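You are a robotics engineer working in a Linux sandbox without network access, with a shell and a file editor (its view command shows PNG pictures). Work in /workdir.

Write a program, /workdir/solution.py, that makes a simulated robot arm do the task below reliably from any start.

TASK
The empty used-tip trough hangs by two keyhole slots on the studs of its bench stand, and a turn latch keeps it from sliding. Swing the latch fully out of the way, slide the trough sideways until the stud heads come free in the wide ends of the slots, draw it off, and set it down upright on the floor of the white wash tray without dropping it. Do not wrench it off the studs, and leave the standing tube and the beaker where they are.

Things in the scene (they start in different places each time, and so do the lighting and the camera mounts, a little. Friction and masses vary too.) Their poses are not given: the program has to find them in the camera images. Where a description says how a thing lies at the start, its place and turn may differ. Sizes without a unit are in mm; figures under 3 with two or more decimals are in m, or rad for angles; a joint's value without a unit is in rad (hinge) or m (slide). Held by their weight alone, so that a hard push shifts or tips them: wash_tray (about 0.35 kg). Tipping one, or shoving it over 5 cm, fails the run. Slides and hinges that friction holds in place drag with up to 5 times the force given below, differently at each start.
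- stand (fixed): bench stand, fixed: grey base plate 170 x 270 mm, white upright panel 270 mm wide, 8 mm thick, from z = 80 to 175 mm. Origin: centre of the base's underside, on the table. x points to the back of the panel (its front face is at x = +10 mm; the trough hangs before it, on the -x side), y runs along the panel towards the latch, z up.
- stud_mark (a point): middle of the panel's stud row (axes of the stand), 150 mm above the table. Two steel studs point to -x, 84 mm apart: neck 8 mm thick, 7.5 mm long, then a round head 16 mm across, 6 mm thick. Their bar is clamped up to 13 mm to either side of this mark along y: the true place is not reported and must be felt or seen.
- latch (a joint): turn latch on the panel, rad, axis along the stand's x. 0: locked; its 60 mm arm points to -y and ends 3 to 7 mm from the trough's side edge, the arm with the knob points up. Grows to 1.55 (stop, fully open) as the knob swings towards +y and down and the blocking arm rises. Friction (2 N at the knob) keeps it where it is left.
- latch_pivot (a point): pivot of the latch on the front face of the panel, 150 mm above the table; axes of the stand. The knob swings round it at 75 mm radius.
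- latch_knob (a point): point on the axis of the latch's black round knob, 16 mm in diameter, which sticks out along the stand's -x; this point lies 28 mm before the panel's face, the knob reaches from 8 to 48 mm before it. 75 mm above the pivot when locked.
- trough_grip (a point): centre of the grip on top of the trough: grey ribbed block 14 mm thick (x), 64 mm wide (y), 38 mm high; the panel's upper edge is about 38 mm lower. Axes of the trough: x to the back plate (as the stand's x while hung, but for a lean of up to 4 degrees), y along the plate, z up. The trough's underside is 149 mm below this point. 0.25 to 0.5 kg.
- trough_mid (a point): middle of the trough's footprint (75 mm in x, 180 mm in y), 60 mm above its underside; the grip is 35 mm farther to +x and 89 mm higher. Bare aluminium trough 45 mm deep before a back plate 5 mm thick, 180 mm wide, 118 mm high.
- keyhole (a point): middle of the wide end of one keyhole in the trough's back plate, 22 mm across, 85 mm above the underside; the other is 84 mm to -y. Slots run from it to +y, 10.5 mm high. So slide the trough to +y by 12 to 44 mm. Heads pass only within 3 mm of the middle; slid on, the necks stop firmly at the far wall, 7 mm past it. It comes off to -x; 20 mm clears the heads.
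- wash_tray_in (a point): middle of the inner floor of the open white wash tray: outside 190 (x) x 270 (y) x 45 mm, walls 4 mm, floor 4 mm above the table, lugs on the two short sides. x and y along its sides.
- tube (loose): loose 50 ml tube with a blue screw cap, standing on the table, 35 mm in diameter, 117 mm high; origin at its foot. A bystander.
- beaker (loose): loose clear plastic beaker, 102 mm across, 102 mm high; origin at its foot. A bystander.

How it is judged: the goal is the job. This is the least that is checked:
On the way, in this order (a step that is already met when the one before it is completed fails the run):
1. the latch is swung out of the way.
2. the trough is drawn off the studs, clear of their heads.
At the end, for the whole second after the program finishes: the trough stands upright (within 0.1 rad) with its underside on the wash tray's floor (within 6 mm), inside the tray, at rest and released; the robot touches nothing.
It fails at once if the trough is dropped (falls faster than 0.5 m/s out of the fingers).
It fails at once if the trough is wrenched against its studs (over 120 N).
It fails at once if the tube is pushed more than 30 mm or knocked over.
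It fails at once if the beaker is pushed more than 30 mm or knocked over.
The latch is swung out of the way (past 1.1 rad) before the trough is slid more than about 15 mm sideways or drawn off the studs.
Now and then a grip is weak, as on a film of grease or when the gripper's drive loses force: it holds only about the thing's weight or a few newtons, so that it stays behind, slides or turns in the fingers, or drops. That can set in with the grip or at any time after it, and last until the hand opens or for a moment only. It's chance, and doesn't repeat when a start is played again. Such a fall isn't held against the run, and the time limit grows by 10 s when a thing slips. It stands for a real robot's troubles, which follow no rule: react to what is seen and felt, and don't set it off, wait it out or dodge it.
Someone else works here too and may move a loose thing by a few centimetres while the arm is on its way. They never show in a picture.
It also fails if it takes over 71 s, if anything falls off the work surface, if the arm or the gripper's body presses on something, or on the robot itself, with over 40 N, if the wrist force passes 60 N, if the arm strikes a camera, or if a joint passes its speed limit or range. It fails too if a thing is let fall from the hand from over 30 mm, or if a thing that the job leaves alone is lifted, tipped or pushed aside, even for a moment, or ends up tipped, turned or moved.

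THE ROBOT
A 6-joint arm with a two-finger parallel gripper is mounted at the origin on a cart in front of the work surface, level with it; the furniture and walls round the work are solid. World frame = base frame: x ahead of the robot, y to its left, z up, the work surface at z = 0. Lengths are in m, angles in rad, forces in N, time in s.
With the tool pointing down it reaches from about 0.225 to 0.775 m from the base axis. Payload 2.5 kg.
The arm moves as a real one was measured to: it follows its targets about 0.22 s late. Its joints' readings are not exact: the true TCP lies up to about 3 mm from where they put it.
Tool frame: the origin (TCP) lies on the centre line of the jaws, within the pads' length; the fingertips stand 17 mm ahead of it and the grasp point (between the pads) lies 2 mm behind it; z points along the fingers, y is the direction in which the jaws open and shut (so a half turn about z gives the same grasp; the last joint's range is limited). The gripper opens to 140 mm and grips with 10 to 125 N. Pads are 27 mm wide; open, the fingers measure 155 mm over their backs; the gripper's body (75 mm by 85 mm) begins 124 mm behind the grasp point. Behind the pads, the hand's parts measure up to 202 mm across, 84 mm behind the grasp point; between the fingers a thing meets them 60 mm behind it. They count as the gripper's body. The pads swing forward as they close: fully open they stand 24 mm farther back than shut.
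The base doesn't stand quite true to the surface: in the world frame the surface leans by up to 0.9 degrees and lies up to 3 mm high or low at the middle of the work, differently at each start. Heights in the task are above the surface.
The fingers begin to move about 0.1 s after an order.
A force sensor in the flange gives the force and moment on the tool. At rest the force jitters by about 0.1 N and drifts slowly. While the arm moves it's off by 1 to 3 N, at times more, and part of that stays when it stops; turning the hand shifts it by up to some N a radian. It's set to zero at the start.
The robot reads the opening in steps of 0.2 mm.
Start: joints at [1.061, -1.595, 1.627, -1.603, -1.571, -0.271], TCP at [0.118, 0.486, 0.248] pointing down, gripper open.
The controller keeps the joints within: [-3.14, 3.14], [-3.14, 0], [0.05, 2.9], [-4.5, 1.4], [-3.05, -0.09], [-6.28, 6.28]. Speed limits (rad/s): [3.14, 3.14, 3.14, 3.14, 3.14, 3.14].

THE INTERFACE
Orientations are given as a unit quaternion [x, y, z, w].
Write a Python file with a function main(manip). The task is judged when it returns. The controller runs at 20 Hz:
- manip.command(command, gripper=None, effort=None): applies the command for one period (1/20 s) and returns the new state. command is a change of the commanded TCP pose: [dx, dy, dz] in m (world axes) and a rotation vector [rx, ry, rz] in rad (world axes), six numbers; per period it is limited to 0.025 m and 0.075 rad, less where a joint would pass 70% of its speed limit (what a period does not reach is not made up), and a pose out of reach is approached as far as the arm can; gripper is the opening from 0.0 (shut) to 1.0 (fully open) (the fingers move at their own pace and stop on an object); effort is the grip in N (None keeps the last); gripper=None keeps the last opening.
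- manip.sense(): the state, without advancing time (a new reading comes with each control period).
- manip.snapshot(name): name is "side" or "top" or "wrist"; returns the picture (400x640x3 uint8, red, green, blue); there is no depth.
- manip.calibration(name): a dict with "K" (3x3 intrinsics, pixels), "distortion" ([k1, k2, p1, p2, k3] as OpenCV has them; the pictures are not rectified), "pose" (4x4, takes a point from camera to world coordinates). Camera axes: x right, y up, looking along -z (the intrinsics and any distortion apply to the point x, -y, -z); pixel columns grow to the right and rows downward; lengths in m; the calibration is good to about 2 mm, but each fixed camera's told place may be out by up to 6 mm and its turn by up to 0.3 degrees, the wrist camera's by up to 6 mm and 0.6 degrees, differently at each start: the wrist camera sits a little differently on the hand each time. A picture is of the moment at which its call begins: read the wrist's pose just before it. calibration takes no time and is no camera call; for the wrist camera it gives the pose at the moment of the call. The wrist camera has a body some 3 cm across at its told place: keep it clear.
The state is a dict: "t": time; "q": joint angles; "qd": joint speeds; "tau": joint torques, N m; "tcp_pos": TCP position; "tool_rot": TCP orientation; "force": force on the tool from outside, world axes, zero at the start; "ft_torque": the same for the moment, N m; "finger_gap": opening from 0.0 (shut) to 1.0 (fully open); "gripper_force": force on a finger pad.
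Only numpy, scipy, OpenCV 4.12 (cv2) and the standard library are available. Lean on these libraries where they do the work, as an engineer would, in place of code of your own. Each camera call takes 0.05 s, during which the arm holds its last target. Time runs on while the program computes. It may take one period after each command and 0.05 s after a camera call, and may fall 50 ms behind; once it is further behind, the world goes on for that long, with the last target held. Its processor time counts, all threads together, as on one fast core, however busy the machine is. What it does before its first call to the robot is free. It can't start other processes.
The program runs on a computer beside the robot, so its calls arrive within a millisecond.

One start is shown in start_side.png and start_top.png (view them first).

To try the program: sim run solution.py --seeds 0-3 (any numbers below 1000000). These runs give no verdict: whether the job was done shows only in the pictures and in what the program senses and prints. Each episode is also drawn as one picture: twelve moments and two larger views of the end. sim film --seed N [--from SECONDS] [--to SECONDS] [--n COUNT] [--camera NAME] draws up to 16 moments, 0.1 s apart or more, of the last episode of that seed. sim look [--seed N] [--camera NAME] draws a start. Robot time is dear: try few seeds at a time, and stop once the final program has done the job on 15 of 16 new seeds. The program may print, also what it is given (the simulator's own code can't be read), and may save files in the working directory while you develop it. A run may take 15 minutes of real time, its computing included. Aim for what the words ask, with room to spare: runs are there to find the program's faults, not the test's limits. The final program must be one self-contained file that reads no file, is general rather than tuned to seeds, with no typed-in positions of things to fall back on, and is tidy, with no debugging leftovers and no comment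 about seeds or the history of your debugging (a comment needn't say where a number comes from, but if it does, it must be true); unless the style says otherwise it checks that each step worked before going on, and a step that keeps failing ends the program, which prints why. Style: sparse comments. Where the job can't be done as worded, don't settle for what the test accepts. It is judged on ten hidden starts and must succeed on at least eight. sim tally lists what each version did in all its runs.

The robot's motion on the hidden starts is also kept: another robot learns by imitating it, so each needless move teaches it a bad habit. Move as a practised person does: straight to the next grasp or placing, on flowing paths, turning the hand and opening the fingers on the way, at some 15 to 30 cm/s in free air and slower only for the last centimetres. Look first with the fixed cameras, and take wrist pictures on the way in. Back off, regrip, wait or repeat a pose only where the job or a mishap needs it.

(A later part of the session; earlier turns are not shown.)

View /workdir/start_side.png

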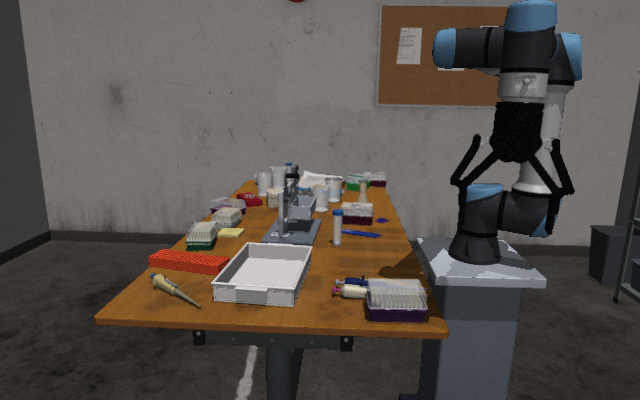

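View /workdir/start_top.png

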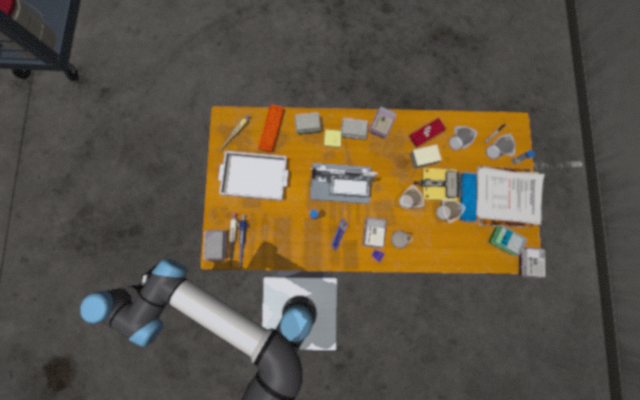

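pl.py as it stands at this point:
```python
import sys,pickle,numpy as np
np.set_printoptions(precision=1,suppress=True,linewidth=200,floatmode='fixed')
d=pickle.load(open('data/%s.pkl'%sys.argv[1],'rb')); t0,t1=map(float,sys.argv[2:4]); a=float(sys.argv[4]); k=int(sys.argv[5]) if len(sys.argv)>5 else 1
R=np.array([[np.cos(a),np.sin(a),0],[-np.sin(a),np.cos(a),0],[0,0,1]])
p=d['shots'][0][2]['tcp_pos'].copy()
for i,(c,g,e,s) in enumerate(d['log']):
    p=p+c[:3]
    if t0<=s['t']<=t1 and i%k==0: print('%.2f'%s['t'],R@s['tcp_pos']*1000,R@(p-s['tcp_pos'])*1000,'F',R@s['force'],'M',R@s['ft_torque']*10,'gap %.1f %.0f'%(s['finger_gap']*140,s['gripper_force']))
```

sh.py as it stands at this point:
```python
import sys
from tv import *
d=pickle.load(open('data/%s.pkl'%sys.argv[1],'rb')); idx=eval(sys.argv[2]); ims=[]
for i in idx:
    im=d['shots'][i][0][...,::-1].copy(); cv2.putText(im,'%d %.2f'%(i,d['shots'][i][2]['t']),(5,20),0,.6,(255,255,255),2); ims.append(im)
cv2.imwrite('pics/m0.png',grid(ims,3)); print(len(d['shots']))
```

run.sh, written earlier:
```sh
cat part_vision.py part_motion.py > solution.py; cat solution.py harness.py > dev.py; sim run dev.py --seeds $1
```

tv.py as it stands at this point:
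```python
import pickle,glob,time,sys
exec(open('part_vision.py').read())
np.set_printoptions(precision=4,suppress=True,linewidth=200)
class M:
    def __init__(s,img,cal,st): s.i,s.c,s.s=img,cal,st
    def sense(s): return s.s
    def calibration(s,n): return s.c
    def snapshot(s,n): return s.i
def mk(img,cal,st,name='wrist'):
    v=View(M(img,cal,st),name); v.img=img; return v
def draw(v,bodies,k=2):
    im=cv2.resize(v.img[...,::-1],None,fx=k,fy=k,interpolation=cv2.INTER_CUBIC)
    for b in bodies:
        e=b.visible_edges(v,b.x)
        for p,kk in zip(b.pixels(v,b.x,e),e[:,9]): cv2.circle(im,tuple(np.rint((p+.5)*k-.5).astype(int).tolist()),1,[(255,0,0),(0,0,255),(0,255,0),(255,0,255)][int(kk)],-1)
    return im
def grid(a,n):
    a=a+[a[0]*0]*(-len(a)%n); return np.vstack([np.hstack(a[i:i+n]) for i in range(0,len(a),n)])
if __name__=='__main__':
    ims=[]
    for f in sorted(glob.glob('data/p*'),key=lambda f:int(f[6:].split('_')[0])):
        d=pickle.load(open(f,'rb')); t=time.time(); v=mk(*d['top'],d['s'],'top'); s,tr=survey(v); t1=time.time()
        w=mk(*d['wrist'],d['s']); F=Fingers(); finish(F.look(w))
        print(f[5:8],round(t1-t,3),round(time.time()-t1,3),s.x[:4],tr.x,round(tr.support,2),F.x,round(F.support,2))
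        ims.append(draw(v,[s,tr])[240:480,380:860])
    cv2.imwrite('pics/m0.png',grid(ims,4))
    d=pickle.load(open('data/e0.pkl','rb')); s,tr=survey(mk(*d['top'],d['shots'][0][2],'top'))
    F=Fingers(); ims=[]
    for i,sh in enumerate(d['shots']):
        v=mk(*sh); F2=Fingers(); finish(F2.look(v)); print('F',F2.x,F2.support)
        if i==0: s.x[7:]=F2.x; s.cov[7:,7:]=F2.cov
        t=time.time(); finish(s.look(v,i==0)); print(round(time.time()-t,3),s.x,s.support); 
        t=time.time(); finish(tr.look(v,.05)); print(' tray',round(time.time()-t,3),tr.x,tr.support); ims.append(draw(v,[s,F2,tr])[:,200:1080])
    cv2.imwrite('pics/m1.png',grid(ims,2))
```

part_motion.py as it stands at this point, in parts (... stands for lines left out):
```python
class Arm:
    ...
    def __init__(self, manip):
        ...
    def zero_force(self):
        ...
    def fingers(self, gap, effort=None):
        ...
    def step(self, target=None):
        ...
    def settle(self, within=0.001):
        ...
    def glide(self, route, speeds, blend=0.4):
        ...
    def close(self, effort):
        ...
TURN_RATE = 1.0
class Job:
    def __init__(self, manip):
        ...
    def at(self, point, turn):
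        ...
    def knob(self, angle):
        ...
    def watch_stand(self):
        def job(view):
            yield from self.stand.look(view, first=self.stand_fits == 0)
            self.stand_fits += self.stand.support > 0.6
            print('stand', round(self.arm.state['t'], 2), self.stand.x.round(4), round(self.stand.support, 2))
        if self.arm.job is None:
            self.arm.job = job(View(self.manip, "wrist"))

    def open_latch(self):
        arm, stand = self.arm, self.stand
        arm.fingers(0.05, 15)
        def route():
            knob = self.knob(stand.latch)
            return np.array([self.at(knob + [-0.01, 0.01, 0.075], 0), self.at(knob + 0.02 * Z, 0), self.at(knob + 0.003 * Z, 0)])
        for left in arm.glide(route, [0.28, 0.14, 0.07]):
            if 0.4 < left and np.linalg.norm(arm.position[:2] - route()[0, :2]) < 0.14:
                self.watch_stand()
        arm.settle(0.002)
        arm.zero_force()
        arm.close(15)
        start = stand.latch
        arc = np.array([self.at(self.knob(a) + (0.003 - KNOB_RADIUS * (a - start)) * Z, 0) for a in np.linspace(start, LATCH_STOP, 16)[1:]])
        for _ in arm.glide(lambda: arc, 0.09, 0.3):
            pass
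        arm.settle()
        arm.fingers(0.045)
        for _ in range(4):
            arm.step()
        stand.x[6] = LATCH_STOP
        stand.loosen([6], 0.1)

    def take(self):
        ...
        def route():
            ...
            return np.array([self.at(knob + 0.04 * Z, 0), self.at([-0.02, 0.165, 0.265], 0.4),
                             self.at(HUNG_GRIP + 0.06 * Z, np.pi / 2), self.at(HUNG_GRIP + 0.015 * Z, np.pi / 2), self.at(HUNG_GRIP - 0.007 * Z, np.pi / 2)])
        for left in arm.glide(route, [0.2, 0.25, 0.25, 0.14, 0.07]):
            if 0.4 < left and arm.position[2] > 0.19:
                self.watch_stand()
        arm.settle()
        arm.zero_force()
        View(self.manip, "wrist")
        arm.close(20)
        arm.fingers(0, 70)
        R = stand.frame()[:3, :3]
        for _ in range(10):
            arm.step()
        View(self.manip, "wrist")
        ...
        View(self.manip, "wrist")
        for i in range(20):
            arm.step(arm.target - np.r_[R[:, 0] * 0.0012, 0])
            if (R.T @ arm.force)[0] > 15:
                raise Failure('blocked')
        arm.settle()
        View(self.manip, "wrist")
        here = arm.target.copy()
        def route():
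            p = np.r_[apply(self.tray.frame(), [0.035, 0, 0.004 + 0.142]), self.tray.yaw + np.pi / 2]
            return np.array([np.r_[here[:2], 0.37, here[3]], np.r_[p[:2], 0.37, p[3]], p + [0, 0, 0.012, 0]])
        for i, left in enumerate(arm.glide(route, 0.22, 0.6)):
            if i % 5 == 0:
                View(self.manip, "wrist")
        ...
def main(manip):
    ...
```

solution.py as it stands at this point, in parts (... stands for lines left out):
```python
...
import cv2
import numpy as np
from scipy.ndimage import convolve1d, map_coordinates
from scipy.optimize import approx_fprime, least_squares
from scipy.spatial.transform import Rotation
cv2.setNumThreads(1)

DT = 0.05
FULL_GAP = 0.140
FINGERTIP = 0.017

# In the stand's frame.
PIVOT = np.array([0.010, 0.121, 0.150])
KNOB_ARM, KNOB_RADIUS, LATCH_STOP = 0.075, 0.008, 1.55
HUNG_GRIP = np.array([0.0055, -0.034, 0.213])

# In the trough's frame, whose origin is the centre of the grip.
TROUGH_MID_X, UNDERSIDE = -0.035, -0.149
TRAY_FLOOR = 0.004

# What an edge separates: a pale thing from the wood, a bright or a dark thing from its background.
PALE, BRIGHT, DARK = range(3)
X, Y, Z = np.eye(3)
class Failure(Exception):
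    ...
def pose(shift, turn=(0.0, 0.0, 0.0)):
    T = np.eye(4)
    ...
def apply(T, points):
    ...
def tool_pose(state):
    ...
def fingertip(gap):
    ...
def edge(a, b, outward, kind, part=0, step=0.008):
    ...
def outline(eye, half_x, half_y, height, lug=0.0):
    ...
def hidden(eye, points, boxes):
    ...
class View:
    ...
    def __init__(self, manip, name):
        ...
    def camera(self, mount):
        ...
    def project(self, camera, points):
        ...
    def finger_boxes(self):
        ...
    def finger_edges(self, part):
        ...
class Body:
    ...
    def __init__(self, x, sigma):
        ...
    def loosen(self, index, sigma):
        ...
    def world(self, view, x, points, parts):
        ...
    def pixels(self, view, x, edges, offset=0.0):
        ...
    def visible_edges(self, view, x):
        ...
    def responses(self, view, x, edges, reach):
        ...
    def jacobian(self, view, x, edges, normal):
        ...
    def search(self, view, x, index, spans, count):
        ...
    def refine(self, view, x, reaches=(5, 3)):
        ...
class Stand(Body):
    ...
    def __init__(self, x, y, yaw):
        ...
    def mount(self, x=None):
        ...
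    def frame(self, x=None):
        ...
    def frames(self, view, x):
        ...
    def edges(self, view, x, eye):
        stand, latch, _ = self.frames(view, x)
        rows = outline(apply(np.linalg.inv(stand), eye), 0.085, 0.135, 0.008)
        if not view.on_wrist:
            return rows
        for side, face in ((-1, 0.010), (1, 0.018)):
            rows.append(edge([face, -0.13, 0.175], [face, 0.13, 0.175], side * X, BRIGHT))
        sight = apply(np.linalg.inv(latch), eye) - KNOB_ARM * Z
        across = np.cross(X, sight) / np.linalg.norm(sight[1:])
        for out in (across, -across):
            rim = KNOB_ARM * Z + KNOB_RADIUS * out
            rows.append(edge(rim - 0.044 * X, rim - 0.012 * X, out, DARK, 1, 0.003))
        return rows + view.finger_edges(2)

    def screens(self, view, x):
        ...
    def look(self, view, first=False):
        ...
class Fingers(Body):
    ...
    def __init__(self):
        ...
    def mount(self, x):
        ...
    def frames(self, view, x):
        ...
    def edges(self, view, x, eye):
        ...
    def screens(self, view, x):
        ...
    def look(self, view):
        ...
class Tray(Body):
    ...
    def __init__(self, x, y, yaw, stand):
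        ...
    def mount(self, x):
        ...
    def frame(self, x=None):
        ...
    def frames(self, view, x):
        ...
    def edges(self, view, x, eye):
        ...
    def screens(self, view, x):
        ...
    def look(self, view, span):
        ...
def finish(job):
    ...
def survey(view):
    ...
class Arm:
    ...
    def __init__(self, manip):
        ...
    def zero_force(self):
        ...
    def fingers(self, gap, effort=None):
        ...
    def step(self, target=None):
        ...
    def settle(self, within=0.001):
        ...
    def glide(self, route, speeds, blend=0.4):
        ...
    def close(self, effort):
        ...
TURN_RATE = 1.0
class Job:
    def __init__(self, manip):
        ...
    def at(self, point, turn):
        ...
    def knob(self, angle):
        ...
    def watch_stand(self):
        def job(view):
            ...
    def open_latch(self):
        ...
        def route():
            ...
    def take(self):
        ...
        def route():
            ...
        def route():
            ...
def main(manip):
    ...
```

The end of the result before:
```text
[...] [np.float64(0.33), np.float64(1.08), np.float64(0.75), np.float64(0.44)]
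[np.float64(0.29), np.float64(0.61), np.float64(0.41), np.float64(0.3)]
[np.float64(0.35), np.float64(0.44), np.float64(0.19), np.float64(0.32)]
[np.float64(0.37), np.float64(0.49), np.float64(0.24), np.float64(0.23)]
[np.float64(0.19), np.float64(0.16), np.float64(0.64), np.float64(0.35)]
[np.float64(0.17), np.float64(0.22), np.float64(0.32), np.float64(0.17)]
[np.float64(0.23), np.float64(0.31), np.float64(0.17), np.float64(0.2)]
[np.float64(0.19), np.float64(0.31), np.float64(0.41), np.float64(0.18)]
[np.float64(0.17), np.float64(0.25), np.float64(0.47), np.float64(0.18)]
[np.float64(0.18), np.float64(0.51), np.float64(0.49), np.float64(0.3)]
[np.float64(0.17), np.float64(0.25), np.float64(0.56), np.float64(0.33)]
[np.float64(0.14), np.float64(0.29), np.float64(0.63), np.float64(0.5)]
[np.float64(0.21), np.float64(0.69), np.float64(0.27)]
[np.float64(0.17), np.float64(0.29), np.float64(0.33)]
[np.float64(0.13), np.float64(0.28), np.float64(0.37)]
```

```bash
cd /workdir; python3 - <<'E'
s=open('part_vision.py').read()
s=s.replace("[0.010, 0.121, 0.150]","[0.010, 0.120, 0.150]").replace("0.085, 0.135, 0.008)","0.085, 0.135, 0.010)").replace("[0.0055, -0.034, 0.213]","[0.0055, -0.035, 0.213]")
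s=s.replace("rim = KNOB_ARM * Z + KNOB_RADIUS * out","rim = KNOB_ARM * Z + 0.95 * KNOB_RADIUS * out")
open('part_vision.py','w').write(s)
s=open('part_motion.py').read()
a=s.index("        arm.close(15)"); b=s.index("    def take")
s=s[:a]+'''        arm.close(12)
        start, give = stand.latch, np.zeros(3)
        R = stand.frame()[:3, :3]
        angles = np.linspace(start, LATCH_STOP, 16)[1:]
        arc = [self.knob(a) + (0.003 - 0.3 * KNOB_RADIUS * (a - start)) * Z for a in angles]
        arc[-1] = arc[-1] + 0.001 * Z
        arc = np.array([self.at(p, 0) for p in arc + [arc[-1] - 0.016 * Z]])
        end = arc[-2, 2]
        drag = []
        for _ in arm.glide(lambda: arc + np.r_[R @ give, 0], [0.09] * 14 + [0.05, 0.018], 0.3):
            f = R.T @ arm.force
            offset = apply(np.linalg.inv(stand.frame()), arm.position) - PIVOT
            radial = np.r_[0, offset[1:]] / np.linalg.norm(offset[1:])
            give += (2.5e-5 * (f @ radial) * radial)
            if arm.position[2] > end + 0.006:
                drag.append(f[2])
            elif f[2] > np.median(drag[-6:]) + 5:
                print('stop', arm.position[2] - end, give, np.median(drag[-6:]))
                break
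        arm.fingers(0.045)
        arm.step(np.r_[arm.position, arm.target[3]])
        for _ in range(2):
            arm.step()
        stand.x[6] = LATCH_STOP
        stand.loosen([6], 0.1)

'''+s[b:]
a=s.index('        View(self.manip, "wrist")\n        arm.close(20)'); b=s.index("        here = arm.target.copy()")
s=s[:a]+'''        arm.close(70)
        R = stand.frame()[:3, :3]
        View(self.manip, "wrist")
        p0 = arm.position
        print('closed', R.T @ arm.force, arm.gap)
        arm.step(arm.target + [0, 0, (arm.force[2] + 3.7) / 1e4 + 0.0012, 0])
        for i in range(100):
            f = R.T @ arm.force
            if f[1] < -6:
                break
            if i % 8 == 7:
                View(self.manip, "wrist")
            arm.step(arm.target + np.r_[R @ [np.clip(f[0] * 3e-5, -3e-4, 3e-4), 0.0011, np.clip((f[2] - np.clip(f[2], -7.5, 0)) * 2e-5, -3e-4, 3e-4)], 0])
        print('wall', R.T @ (arm.position - p0), arm.state['t'])
        ahead = (R.T @ (arm.target[:3] - arm.position))[1]
        arm.step(arm.target - np.r_[R[:, 1] * (ahead + 0.007 - f[1] * 0.00018), 0])
        for _ in range(4):
            arm.step()
        View(self.manip, "wrist")
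        for i in range(14):
            arm.step(arm.target - np.r_[R[:, 0] * 0.0017, 0])
            if (R.T @ arm.force)[0] > 12:
                raise Failure('blocked')
        arm.settle(0.004)
        View(self.manip, "wrist")
'''+s[b:]
s=s.replace("            print('stand', round(self.arm.state['t'], 2), self.stand.x.round(4), round(self.stand.support, 2))\n","")
s=s.replace("        arm.close(12)","        print(stand.x, self.stand_fits)\n        arm.close(12)").replace("        arm.close(70)","        print(stand.x, self.stand_fits)\n        arm.close(70)")
open('part_motion.py','w').write(s)
s=open('harness.py').read()
s=s.replace("        name=","""        w=[(round(r['t'],2),round(r['gripper_force'])) for i,(c,g,e,r) in enumerate(L.log) if i>8 and all(q[1]==0 for q in L.log[i-8:i+1]) and r['gripper_force']<.8*e]
        if w: print('WEAK',w[:3],w[-1],len(w))
        name=""")
open('harness.py','w').write(s)
E
sh run.sh 0-5
```

```text
seed 0: ran (20.85 s)
  peaks (forces smoothed over 0.04 s; joint_speed as a share of its limit): {'wrist_N': 31.8, 'joint_speed': 0.41}
  printed:
    [ 0.5033  0.2021  0.0047 -0.1845  0.0073 -0.0042  0.0011 -0.0032  0.0032 -0.003   0.0065 -0.0041 -0.0038] 4
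    stop -0.0012674850440959617 [ 0.     -0.0021  0.0027] 11.493662048944461
    [ 0.5011  0.2011  0.0048 -0.1854  0.0055 -0.0014  1.6038 -0.004   0.0036 -0.0038  0.0044 -0.0077 -0.0056] 14
    closed [-0.1208  0.528   2.7499] 0.0124
    wall [-0.      0.0462  0.0012] 11.4
    log r57418
seed 1: ran (21.45 s)
  peaks (forces smoothed over 0.04 s; joint_speed as a share of its limit): {'wrist_N': 30.39, 'joint_speed': 0.37}
  printed:
    [ 0.5824 -0.2762 -0.0017  0.1894 -0.0025  0.0061  0.0366  0.003   0.002  -0.0019  0.0069 -0.0004 -0.0021] 4
    stop -0.004347688109869741 [ 0.     -0.0006  0.0018] 8.052535890602433
    [ 0.5799 -0.2773 -0.0016  0.1897 -0.0038  0.011   1.5883  0.0027  0.0028 -0.0027  0.0032 -0.002  -0.0023] 13
    closed [-0.5164  0.18    2.2916] 0.0124
    wall [-0.0004  0.0415  0.0012] 12.35
    log r31181
seed 2: ran (20.7 s)
  peaks (forces smoothed over 0.04 s; joint_speed as a share of its limit): {'wrist_N': 26.14, 'joint_speed': 0.4}; upsets: ['wash_tray was moved 19 mm at 16.4 s']
  printed:
    [ 0.5607  0.1958  0.0018 -0.1558  0.0022 -0.0048  0.0419 -0.0022  0.0045 -0.0004  0.0021  0.001   0.0051] 4
    stop -0.002405873869802261 [ 0.     -0.0015  0.0024] 10.814140835107224
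    [ 0.5595  0.1961  0.0016 -0.1524  0.0052 -0.0053  1.6033 -0.0021  0.0044 -0.0015  0.0024  0.0014  0.0042] 14
    closed [-0.0982 -0.3963  2.3584] 0.0124
    wall [-0.0008  0.0443  0.0012] 11.4
    WEAK [(9.0, 49), (9.05, 29), (9.1, 26)] (10.3, 26) 24
    log r75204
seed 3: ran (20.7 s)
  peaks (forces smoothed over 0.04 s; joint_speed as a share of its limit): {'wrist_N': 35.12, 'joint_speed': 0.4}; upsets: ['wash_tray was moved 25 mm at 5.2 s']
  printed:
    [ 0.5494 -0.1554 -0.0023  0.0421  0.0042 -0.0107 -0.0521 -0.0007  0.0021 -0.0043 -0.003   0.0006  0.0002] 4
    stop 0.0024355351903850575 [ 0.     -0.0009  0.0023] 5.612957671335173
    [ 0.5496 -0.1583 -0.0011  0.0436  0.0026 -0.0127  1.5717 -0.0018  0.0014 -0.0047  0.0002 -0.004   0.0002] 13
    closed [ 0.1024 -0.0435  1.8854] 0.0124
    wall [-0.0005  0.0328  0.0013] 11.35
    log r48133
seed 4: ran (21.35 s)
  peaks (forces smoothed over 0.04 s; joint_speed as a share of its limit): {'wrist_N': 31.54, 'joint_speed': 0.4}
  printed:
    [ 0.5435  0.168   0.002  -0.1591 -0.0032  0.0011  0.0308 -0.0006 -0.0033  0.0024  0.0093  0.0009 -0.0058] 4
    stop -0.004749071763393314 [ 0.     -0.0011  0.0022] 11.531284667942174
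    [ 0.5417  0.1684  0.0016 -0.1597 -0.0087  0.0047  1.6106 -0.0014 -0.0028  0.0016  0.0073 -0.0023 -0.0074] 13
    closed [-0.0103 -0.1795  2.8952] 0.0124
    wall [-0.0002  0.0453  0.0013] 11.55
    log r610
seed 5: ran (21.75 s)
  peaks (forces smoothed over 0.04 s; joint_speed as a share of its limit): {'wrist_N': 28.87, 'joint_speed': 0.39}
  printed:
    [ 0.5564 -0.2405 -0.0033 -0.0773  0.0067  0.0006 -0.     -0.0029 -0.0037 -0.0005 -0.0007 -0.0007  0.0049] 4
    stop -0.0008613586762026004 [ 0.     -0.0012  0.0025] 8.304176086445274
    [ 0.5551 -0.2413 -0.0034 -0.0782  0.0103 -0.0003  1.5726 -0.0027 -0.004  -0.0012  0.0006 -0.0001  0.0038] 13
    closed [ 0.0697 -0.1425  1.3296] 0.0124
    wall [-0.0004  0.0389  0.0014] 12.05
    log r21616
seed 0 drawn, picture: /workdir/pics/film_24_0.png
seed 1 drawn, picture: /workdir/pics/film_24_1.png
seed 2 drawn, picture: /workdir/pics/film_24_2.png
seed 3 drawn, picture: /workdir/pics/film_24_3.png
seed 4 drawn, picture: /workdir/pics/film_24_4.png
seed 5 drawn, picture: /workdir/pics/film_24_5.png
6 run
```

View /workdir/pics/film_24_2.png

```bash
cd /workdir; python3 pl.py r75204 8.7 21 -0.154 2;  python3 pl.py r48133 3.8 7 0.043 2; python3 sh.py r75204 "range(16,40)"
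```

View /workdir/pics/m0.png

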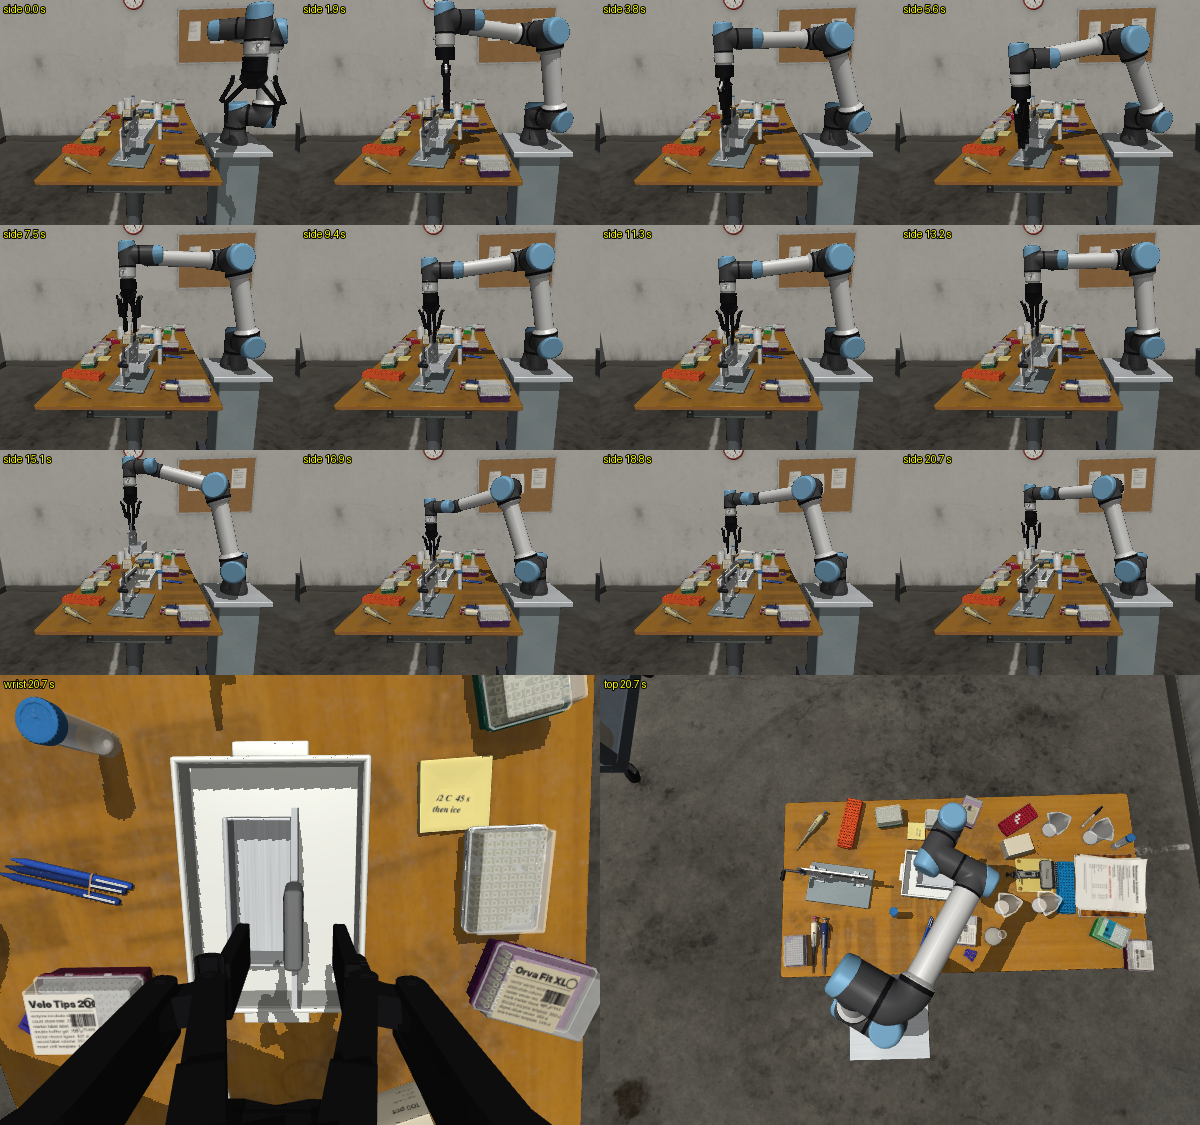

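```text
8.75 [527.6 243.4 207.7] [-0.2 -0.0 -0.2] F [0.4 0.0 3.9] M [1.6 4.2 0.1] gap 12.4 70
8.90 [527.5 243.4 207.7] [-0.1 -0.0  1.5] F [ 0.4 -0.4  2.5] M [ 0.1  0.7 -0.1] gap 12.4 69
9.00 [527.4 243.5 207.9] [0.0 2.1 1.4] F [ 0.8 -0.5 -3.1] M [-0.2 -2.1 -0.1] gap 12.9 49
9.10 [527.3 244.1 208.4] [0.1 3.6 0.9] F [ 0.3 -0.6 -1.9] M [-1.5 -0.8 -0.0] gap 13.3 26
9.20 [527.4 245.6 208.8] [0.0 4.3 0.5] F [ 0.1 -0.9 -2.4] M [-1.3 -0.8 -0.1] gap 13.3 26
9.35 [527.3 248.5 209.1] [0.0 3.7 0.3] F [ 0.5 -0.4 -1.8] M [-0.9 -0.8 -0.1] gap 13.3 26
9.45 [527.3 250.2 209.1] [0.0 4.2 0.3] F [-0.0 -1.0 -2.0] M [-1.3 -0.8 -0.1] gap 13.3 26
9.55 [527.3 252.0 209.1] [-0.0  4.5  0.2] F [-0.1 -1.0 -2.0] M [-1.4 -0.8 -0.1] gap 13.3 26
9.65 [527.2 254.0 209.2] [-0.0  4.7  0.2] F [ 0.5 -1.1 -1.5] M [-1.5 -0.9 -0.1] gap 13.3 26
9.80 [527.2 257.2 209.2] [0.0 3.8 0.2] F [ 0.1 -0.8 -1.9] M [-1.1 -0.9 -0.1] gap 13.3 26
9.90 [527.2 258.9 209.2] [-0.0  4.2  0.2] F [ 0.1 -1.0 -2.4] M [-1.6 -0.6 -0.1] gap 13.3 26
10.00 [527.2 260.7 209.3] [-0.1  4.7  0.1] F [-0.3 -2.5  0.5] M [-5.9  0.3 -0.1] gap 13.3 26
10.10 [527.2 262.7 209.4] [-0.2  4.9  0.0] F [ 0.2 -2.4  0.1] M [-6.1  0.1 -0.1] gap 13.3 26
10.25 [527.2 265.8 209.5] [-0.2  4.0 -0.0] F [ 0.3 -3.3 -0.0] M [-6.8 -1.2 -0.2] gap 13.3 26
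10.35 [527.2 267.4 209.6] [-0.2  4.5 -0.1] F [-0.1 -4.4  1.5] M [-12.6  -0.5  -0.1] gap 12.2 72
10.45 [527.1 269.5 209.6] [-0.2  4.6 -0.0] F [ 0.3 -0.1 -1.1] M [ 2.2 -1.2 -0.1] gap 12.2 71
10.55 [526.8 271.7 209.2] [0.1 4.7 0.3] F [ 0.1 -0.5 -4.6] M [ 0.0 -0.6 -0.1] gap 12.2 71
10.70 [526.7 274.8 209.1] [0.1 3.7 0.4] F [ 0.8  0.6 -4.3] M [ 0.8 -0.7 -0.0] gap 12.2 71
10.80 [526.7 276.6 209.1] [0.1 4.2 0.5] F [ 0.3 -0.5 -3.9] M [ 0.5 -0.8 -0.1] gap 12.2 71
10.90 [526.7 278.4 209.2] [0.1 4.5 0.5] F [ 0.5 -0.7 -4.1] M [ 0.5 -0.7 -0.1] gap 12.2 71
11.00 [526.6 280.5 209.2] [0.1 4.7 0.5] F [ 0.4 -0.8 -4.5] M [ 0.5 -0.8 -0.1] gap 12.2 71
11.15 [526.6 283.6 209.2] [0.1 3.7 0.4] F [ 0.5  0.0 -4.6] M [ 0.6 -2.1  0.0] gap 12.2 71
11.25 [526.6 285.3 209.2] [0.1 4.2 0.4] F [ 0.0 -0.3 -4.3] M [ 0.2 -2.4  0.0] gap 12.2 71
11.35 [526.6 287.1 209.2] [0.1 4.6 0.4] F [ 0.5 -3.2 -4.0] M [-9.7 -2.1 -0.0] gap 12.2 71
11.45 [526.7 288.2 209.1] [ 0.0 -8.8  0.4] F [ -0.5 -10.8  -3.3] M [-37.2   0.5  -0.1] gap 12.2 71
11.55 [526.7 286.8 209.2] [ 0.0 -7.4  0.4] F [ 0.3 -1.0 -4.0] M [-2.8 -2.2 -0.0] gap 12.2 71
11.65 [526.6 283.5 209.2] [ 0.1 -4.1  0.4] F [ 0.7 -0.3 -4.3] M [ 0.7 -2.7  0.0] gap 12.2 71
11.80 [526.5 280.6 209.2] [-3.1 -1.2  0.4] F [ 0.6  0.3 -3.8] M [ 0.2 -1.4 -0.0] gap 12.2 71
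11.90 [525.2 279.8 209.2] [-5.3 -0.5  0.4] F [ 0.7  0.0 -3.8] M [ 0.4 -1.3  0.0] gap 12.2 71
12.00 [522.9 279.6 209.1] [-6.3 -0.2  0.4] F [ 1.0 -0.1 -3.9] M [ 0.4 -1.0 -0.0] gap 12.2 71
12.10 [519.9 279.4 209.1] [-6.8 -0.1  0.4] F [ 0.6  0.1 -4.7] M [ 0.5 -0.9 -0.1] gap 12.2 71
12.20 [516.7 279.4 209.1] [-7.0 -0.0  0.4] F [ 0.7 -0.2 -4.4] M [ 0.4 -0.8  0.1] gap 12.2 71
12.30 [513.4 279.3 209.1] [-7.1  0.0  0.4] F [ 0.8  0.1 -4.1] M [ 0.5 -0.7 -0.0] gap 12.2 71
12.40 [510.0 279.3 209.1] [-7.1  0.0  0.4] F [ 0.5  0.1 -4.0] M [ 0.5 -0.7 -0.0] gap 12.2 71
12.50 [506.7 279.3 209.1] [-3.8  0.0  0.4] F [ 0.7 -0.7 -4.8] M [ 0.5 -0.2 -0.1] gap 12.2 71
12.70 [503.5 279.3 209.1] [-0.6  0.0  1.8] F [ 0.4 -0.8 -3.9] M [ 0.6 -0.5  0.0] gap 12.2 71
12.80 [503.0 279.3 209.7] [-0.1  0.1 11.1] F [ 0.4  0.1 -5.2] M [ 0.6 -0.7 -0.1] gap 12.2 71
12.90 [502.8 279.3 213.8] [ 0.2  0.1 21.0] F [-0.0  0.1 -5.6] M [ 0.6 -0.7  0.0] gap 12.2 71
13.05 [502.9 279.3 226.3] [ 0.0  0.0 37.6] F [ 0.6  0.5 -5.2] M [ 0.6 -1.0  0.0] gap 12.2 71
13.15 [502.9 279.3 240.2] [ 0.1  0.0 46.3] F [ 0.8 -0.1 -5.4] M [ 0.4 -0.6 -0.1] gap 12.2 71
13.30 [503.6 279.6 271.2] [-0.7 -0.2 37.3] F [-0.3  0.6 -2.9] M [ 0.5 -1.1 -0.0] gap 12.2 71
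13.40 [503.5 279.4 289.1] [ 0.1 -2.2 50.2] F [ 0.2 -0.2 -6.4] M [ 0.7 -0.3 -0.0] gap 12.2 71
13.50 [504.0 278.8 311.4] [ 1.5 -7.5 43.6] F [ 0.4  0.2 -4.2] M [ 1.3 -0.8 -0.1] gap 12.2 71
13.65 [505.4 274.5 339.6] [  6.5 -22.8  27.8] F [ 0.5  0.7 -3.5] M [ 1.9 -0.3 -0.0] gap 12.2 71
13.75 [507.7 266.5 352.3] [ 10.3 -33.5  17.4] F [-0.0  1.1 -4.3] M [2.6 0.1 0.0] gap 12.2 71
13.90 [515.0 244.0 364.0] [  9.7 -31.7   6.0] F [ 0.8 -0.4 -3.3] M [-2.0 -1.5  0.2] gap 12.2 71
14.00 [519.8 228.9 367.2] [ 15.1 -48.0   2.8] F [-1.2  1.3 -4.1] M [ 4.4  0.6 -0.2] gap 12.2 71
14.10 [526.7 208.2 368.6] [ 15.0 -48.1   1.4] F [ 0.9  0.3 -4.2] M [ 0.8 -0.7  0.0] gap 12.2 71
14.25 [536.6 177.5 369.3] [ 14.7 -47.0   0.7] F [ 0.2  0.2 -4.3] M [ 0.6 -0.9 -0.0] gap 12.2 71
14.35 [543.1 157.9 369.6] [ 15.7 -50.2   0.4] F [-0.4  0.1 -4.6] M [ 1.6 -0.3 -0.1] gap 12.2 71
14.50 [554.1 124.2 369.6] [ 11.4 -37.4   0.4] F [ 0.5 -1.8 -4.6] M [-3.3 -2.2  0.1] gap 12.2 71
14.60 [559.9 106.0 369.6] [ 15.8 -50.6   0.4] F [-0.7  2.2 -3.9] M [3.6 0.4 0.1] gap 12.2 71
14.70 [567.3  83.8 369.6] [ 15.3 -49.4   0.4] F [ 0.5  0.3 -3.8] M [ 0.4 -0.8  0.1] gap 12.2 71
14.85 [577.4  52.4 369.6] [ 14.8 -47.4   0.4] F [ 0.2  0.7 -4.9] M [ 0.3 -0.8 -0.0] gap 12.2 71
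14.95 [583.8  32.6 369.7] [ 15.7 -50.5   0.3] F [-0.9  0.3 -4.0] M [ 1.6 -0.4  0.0] gap 12.2 71
15.10 [594.9  -1.2 369.7] [ 11.4 -37.6   0.3] F [-0.8 -0.7 -4.1] M [-3.3 -2.2  0.1] gap 12.2 71
15.20 [600.7 -19.4 369.7] [ 15.7 -50.3  -0.1] F [-0.2  3.0 -4.8] M [3.7 0.5 0.1] gap 12.2 71
15.30 [608.0 -41.4 369.7] [ 14.3 -46.5  -3.0] F [-0.2  0.6 -3.6] M [ 0.0 -1.0  0.1] gap 12.2 71
15.45 [617.5 -71.3 367.6] [ 10.7 -34.7 -14.9] F [-0.0 -0.5 -3.1] M [-0.5 -1.2  0.1] gap 12.2 71
15.55 [622.5 -86.6 362.5] [  7.3 -24.4 -26.6] F [ 0.1 -0.1 -2.5] M [-1.1 -1.3  0.2] gap 12.2 71
15.70 [ 627.7 -103.2  344.1] [  2.6  -9.1 -28.7] F [ 0.6 -0.8 -4.0] M [-1.4 -1.5  0.0] gap 12.2 71
15.80 [ 629.5 -108.4  330.5] [  0.8  -4.0 -48.0] F [ 0.3  0.5 -1.3] M [-0.5 -1.0  0.1] gap 12.2 71
15.90 [ 630.6 -111.0  309.8] [ -0.3  -1.5 -49.3] F [ 0.6  0.8 -3.5] M [-0.1 -1.1 -0.0] gap 12.2 71
16.05 [ 630.8 -112.2  278.0] [ -0.5  -0.2 -48.5] F [ 0.0 -0.0 -4.0] M [ 0.5 -0.6  0.0] gap 12.2 71
16.15 [ 631.2 -112.6  257.7] [ -0.9   0.2 -51.9] F [-0.1 -0.7 -3.7] M [ 0.4 -1.0  0.0] gap 12.2 71
16.30 [ 631.0 -112.6  222.3] [ -0.7   0.2 -36.1] F [ 0.6  0.8 -5.2] M [ 0.5 -0.9  0.1] gap 12.2 71
16.40 [ 630.9 -112.6  204.3] [ -0.6   0.2 -38.4] F [ 1.1 -0.1 -3.2] M [ 0.4 -1.0  0.0] gap 12.2 71
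16.50 [ 630.7 -112.5  186.0] [ -0.4   0.1 -26.2] F [ 0.8 -0.1 -5.4] M [ 0.4 -0.8  0.1] gap 12.2 71
16.65 [ 630.2 -112.4  167.9] [  0.1  -0.1 -10.2] F [ 0.5 -0.2 -4.8] M [ 0.5 -0.8 -0.1] gap 12.2 71
16.75 [ 630.2 -112.3  162.2] [ 0.2 -0.1 -4.6] F [-0.2 -0.6 -4.3] M [ 0.5 -0.9 -0.0] gap 12.2 71
16.85 [ 630.1 -112.3  159.3] [ 0.2 -0.1 -2.5] F [ 0.2 -0.3 -4.3] M [ 0.5 -0.8 -0.0] gap 12.2 71
16.95 [ 630.1 -112.3  157.8] [ 0.2 -0.1 -2.6] F [ 0.2 -0.4 -3.9] M [ 0.5 -0.9 -0.1] gap 12.2 71
17.05 [ 630.1 -112.3  156.4] [ 0.2 -0.1 -2.8] F [ 0.1 -0.1 -4.2] M [ 0.5 -0.8 -0.0] gap 12.2 71
17.15 [ 630.1 -112.3  154.9] [ 0.2 -0.1 -2.9] F [-0.3  0.2 -4.3] M [ 0.5 -0.8 -0.0] gap 12.2 71
17.25 [ 630.1 -112.3  153.3] [ 0.2 -0.1 -2.9] F [ 0.2  0.0 -4.3] M [ 0.5 -0.9 -0.1] gap 12.2 71
17.35 [ 630.1 -112.3  151.8] [ 0.2 -0.1 -3.0] F [-0.1  0.6 -3.9] M [ 0.4 -0.9 -0.1] gap 12.2 71
17.45 [ 630.1 -112.3  150.2] [ 0.2 -0.1 -3.0] F [ 0.3  0.3 -4.6] M [ 0.6 -0.8  0.0] gap 12.2 71
17.55 [ 630.1 -112.3  148.6] [ 0.2 -0.1 -3.0] F [ 0.1  0.2 -4.2] M [ 0.5 -0.8  0.0] gap 12.2 71
17.65 [ 630.2 -112.4  147.1] [ 0.1 -0.0 -3.1] F [ 0.2 -1.2  1.9] M [0.2 0.7 0.3] gap 12.2 72
17.75 [ 630.5 -112.6  146.6] [-0.3  0.2  0.6] F [-0.5 -1.3  7.6] M [3.0 2.4 0.7] gap 12.2 72
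17.85 [ 630.4 -112.4  146.8] [-0.2  0.0  0.4] F [-0.1 -0.3  3.6] M [5.8 0.7 0.3] gap 12.2 72
17.95 [ 630.3 -112.2  146.9] [-0.1 -0.1  0.2] F [-0.1  0.2  1.2] M [ 6.7 -0.7  0.0] gap 12.2 71
18.05 [ 630.2 -112.4  147.0] [-0.0 -0.0  0.2] F [0.4 0.0 0.4] M [-0.0  0.0  0.0] gap 34.6 0
18.15 [ 630.2 -112.4  147.1] [-0.0  0.0  0.3] F [0.2 0.0 0.1] M [-0.1 -0.1 -0.0] gap 49.9 0
18.25 [ 630.2 -112.4  147.2] [ 0.0 -0.0  3.2] F [0.3 0.2 0.6] M [-0.1 -0.1 -0.0] gap 50.1 0
18.35 [ 630.1 -112.4  148.4] [ 0.1 -0.0 12.0] F [ 0.6  0.1 -0.3] M [-0.1 -0.0  0.1] gap 50.1 0
18.45 [ 630.1 -112.3  153.0] [ 0.1 -0.0 24.3] F [ 0.2  0.3 -0.9] M [-0.1 -0.1 -0.0] gap 50.1 0
18.55 [ 630.2 -112.4  163.0] [ 0.0 -0.0 34.2] F [-0.3  0.9 -2.3] M [-0.1  0.1  0.0] gap 50.1 0
18.65 [ 630.4 -112.5  177.8] [-0.2  0.1 38.2] F [ 0.6 -0.2 -0.5] M [ 0.1  0.1 -0.1] gap 50.1 0
18.75 [ 630.7 -112.6  195.1] [-0.5  0.2 34.7] F [ 0.3  0.5 -0.5] M [-0.1  0.2  0.0] gap 50.1 0
18.85 [ 630.8 -112.6  211.6] [-0.6  0.2 24.4] F [ 1.0  0.5 -0.2] M [-0.0  0.1 -0.0] gap 50.1 0
18.95 [ 630.7 -112.6  224.0] [-0.5  0.2 13.1] F [0.1 0.6 0.0] M [-0.0 -0.0  0.0] gap 50.1 0
19.05 [ 630.5 -112.5  231.2] [-0.3  0.1  5.9] F [-0.3 -0.3 -0.3] M [-0.0  0.1 -0.1] gap 50.1 0
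19.15 [ 630.4 -112.5  234.6] [-0.2  0.1  2.5] F [ 0.1  0.2 -0.1] M [-0.0  0.1 -0.0] gap 50.1 0
19.25 [ 630.3 -112.4  236.1] [-0.1  0.0  1.1] F [ 0.1  0.2 -0.2] M [-0.1  0.1  0.0] gap 50.1 0
3.85 [518.9 -63.3 226.1] [-0.0 -0.3 -0.3] F [-0.8  2.7  3.5] M [14.5  1.1 -0.2] gap 27.7 2
3.95 [519.0 -62.3 226.2] [-0.1 -1.4 -0.5] F [-1.5  9.0  7.2] M [37.3  5.9 -0.2] gap 15.2 15
4.05 [519.0 -62.3 226.2] [-0.2 -1.2 -0.5] F [-2.1  8.9  7.9] M [36.7  6.8 -0.2] gap 15.2 15
4.15 [519.0 -62.1 226.2] [-0.2  1.1 -0.5] F [-1.8  8.2  7.9] M [34.8  6.9 -0.2] gap 15.2 15
4.25 [519.0 -61.7 226.2] [-0.1  7.2 -0.8] F [-1.7  1.9  6.9] M [13.0  5.8 -0.3] gap 15.2 14
4.35 [519.0 -60.0 226.2] [-0.2 14.1 -1.7] F [-2.3 -9.1  6.3] M [-21.5   6.0  -0.3] gap 15.2 15
4.45 [519.1 -54.7 225.9] [-0.2 17.5 -3.5] F [-1.9 -9.4  7.4] M [-24.3   5.5  -0.4] gap 15.2 15
4.55 [519.2 -47.3 224.8] [-0.3 18.4 -5.4] F [-0.8 -8.4  6.3] M [-22.2   3.5  -0.4] gap 15.2 15
4.65 [519.3 -39.3 222.7] [-0.3 18.2 -7.4] F [-0.5 -7.7  5.8] M [-20.6   1.6  -0.4] gap 15.2 15
4.75 [519.4 -31.2 219.8] [-0.3 17.5 -9.4] F [ 0.3 -7.8  5.2] M [-19.3   0.6  -0.4] gap 15.2 15
4.85 [519.5 -23.4 215.9] [ -0.4  16.3 -11.4] F [ 0.3 -6.9  4.5] M [-18.5  -1.0  -0.4] gap 15.2 15
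4.95 [519.6 -16.1 211.1] [ -0.4  15.0 -13.2] F [-0.1 -7.1  4.7] M [-17.8  -2.3  -0.4] gap 15.2 15
5.05 [519.7  -9.4 205.4] [ -0.4  13.4 -14.8] F [ 1.8 -7.4  4.5] M [-17.5  -3.6  -0.4] gap 15.2 15
5.15 [519.8  -3.4 199.0] [ -0.4  11.6 -16.3] F [ 1.5 -7.1  4.6] M [-17.2  -4.2  -0.5] gap 15.2 15
5.25 [519.9   1.8 191.9] [ -0.5   9.7 -17.5] F [ 1.7 -7.4  5.0] M [-17.3  -4.8  -0.3] gap 15.2 15
5.35 [520.0   6.0 184.2] [ -0.5   7.7 -18.2] F [ 2.3 -7.0  4.9] M [-17.5  -5.3  -0.5] gap 15.2 15
5.45 [520.2   9.4 176.1] [ -0.5   5.6 -17.3] F [ 2.6 -7.4  5.6] M [-18.1  -6.0  -0.4] gap 15.2 15
5.55 [520.3  11.8 168.3] [ -0.6   3.7 -14.5] F [ 2.8 -7.6  4.8] M [-18.9  -6.7  -0.2] gap 15.2 15
5.65 [520.3  13.2 161.7] [ -0.6   2.2 -10.8] F [ 3.2 -7.6  5.5] M [-20.0  -8.1  -0.1] gap 15.2 15
5.75 [520.4  13.9 156.7] [-0.7  1.4 -7.8] F [ 3.4 -8.4  6.0] M [-22.5  -9.2  -0.1] gap 15.2 15
5.85 [520.5  14.1 153.3] [-0.8  1.0 -6.2] F [ 3.3 -8.9  5.6] M [-23.8 -10.2  -0.1] gap 15.2 14
5.95 [520.8  14.2 151.8] [-0.1 -0.0  0.5] F [-8.7 -6.5 35.0] M [-13.6  29.3  -0.9] gap 15.2 17
6.05 [520.4  14.6 150.6] [ 0.3 -0.4  1.7] F [-0.2 -2.1 -0.9] M [ 0.1  0.4 -0.1] gap 25.1 0
6.15 [520.4  14.5 150.9] [ 0.3 -0.3  2.5] F [ 0.2 -2.0 -0.3] M [-0.4 -0.2 -0.1] gap 44.6 0
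6.25 [520.5  14.3 152.1] [-0.1  0.0  7.5] F [ 0.1 -2.5 -0.2] M [-0.4 -0.1 -0.2] gap 44.9 0
6.35 [520.4  14.3 155.0] [-0.4 -0.1 18.2] F [ 0.1 -1.7 -1.9] M [-0.2  0.0 -0.2] gap 44.9 0
6.45 [520.2  14.3 162.3] [-0.7 -2.4 29.2] F [ 0.2 -2.6 -1.5] M [-0.2  0.1 -0.2] gap 44.9 0
6.55 [520.1  13.3 174.8] [-0.7 -6.8 35.6] F [-0.3 -1.9 -1.8] M [-0.1  0.1 -0.2] gap 44.9 0
6.65 [520.1  10.5 190.6] [ -0.7 -11.3  38.1] F [ 0.4 -1.2 -1.2] M [ 0.0 -0.1 -0.3] gap 44.9 0
6.80 [520.1   3.6 214.7] [ -0.4 -13.9  31.8] F [ 0.3 -2.1 -1.5] M [-0.0  0.1 -0.3] gap 44.9 0
6.95 [520.3  -6.2 236.1] [  0.9 -18.4  22.9] F [ 0.3 -1.8 -0.6] M [-0.8 -0.1 -0.2] gap 44.9 0
40
```

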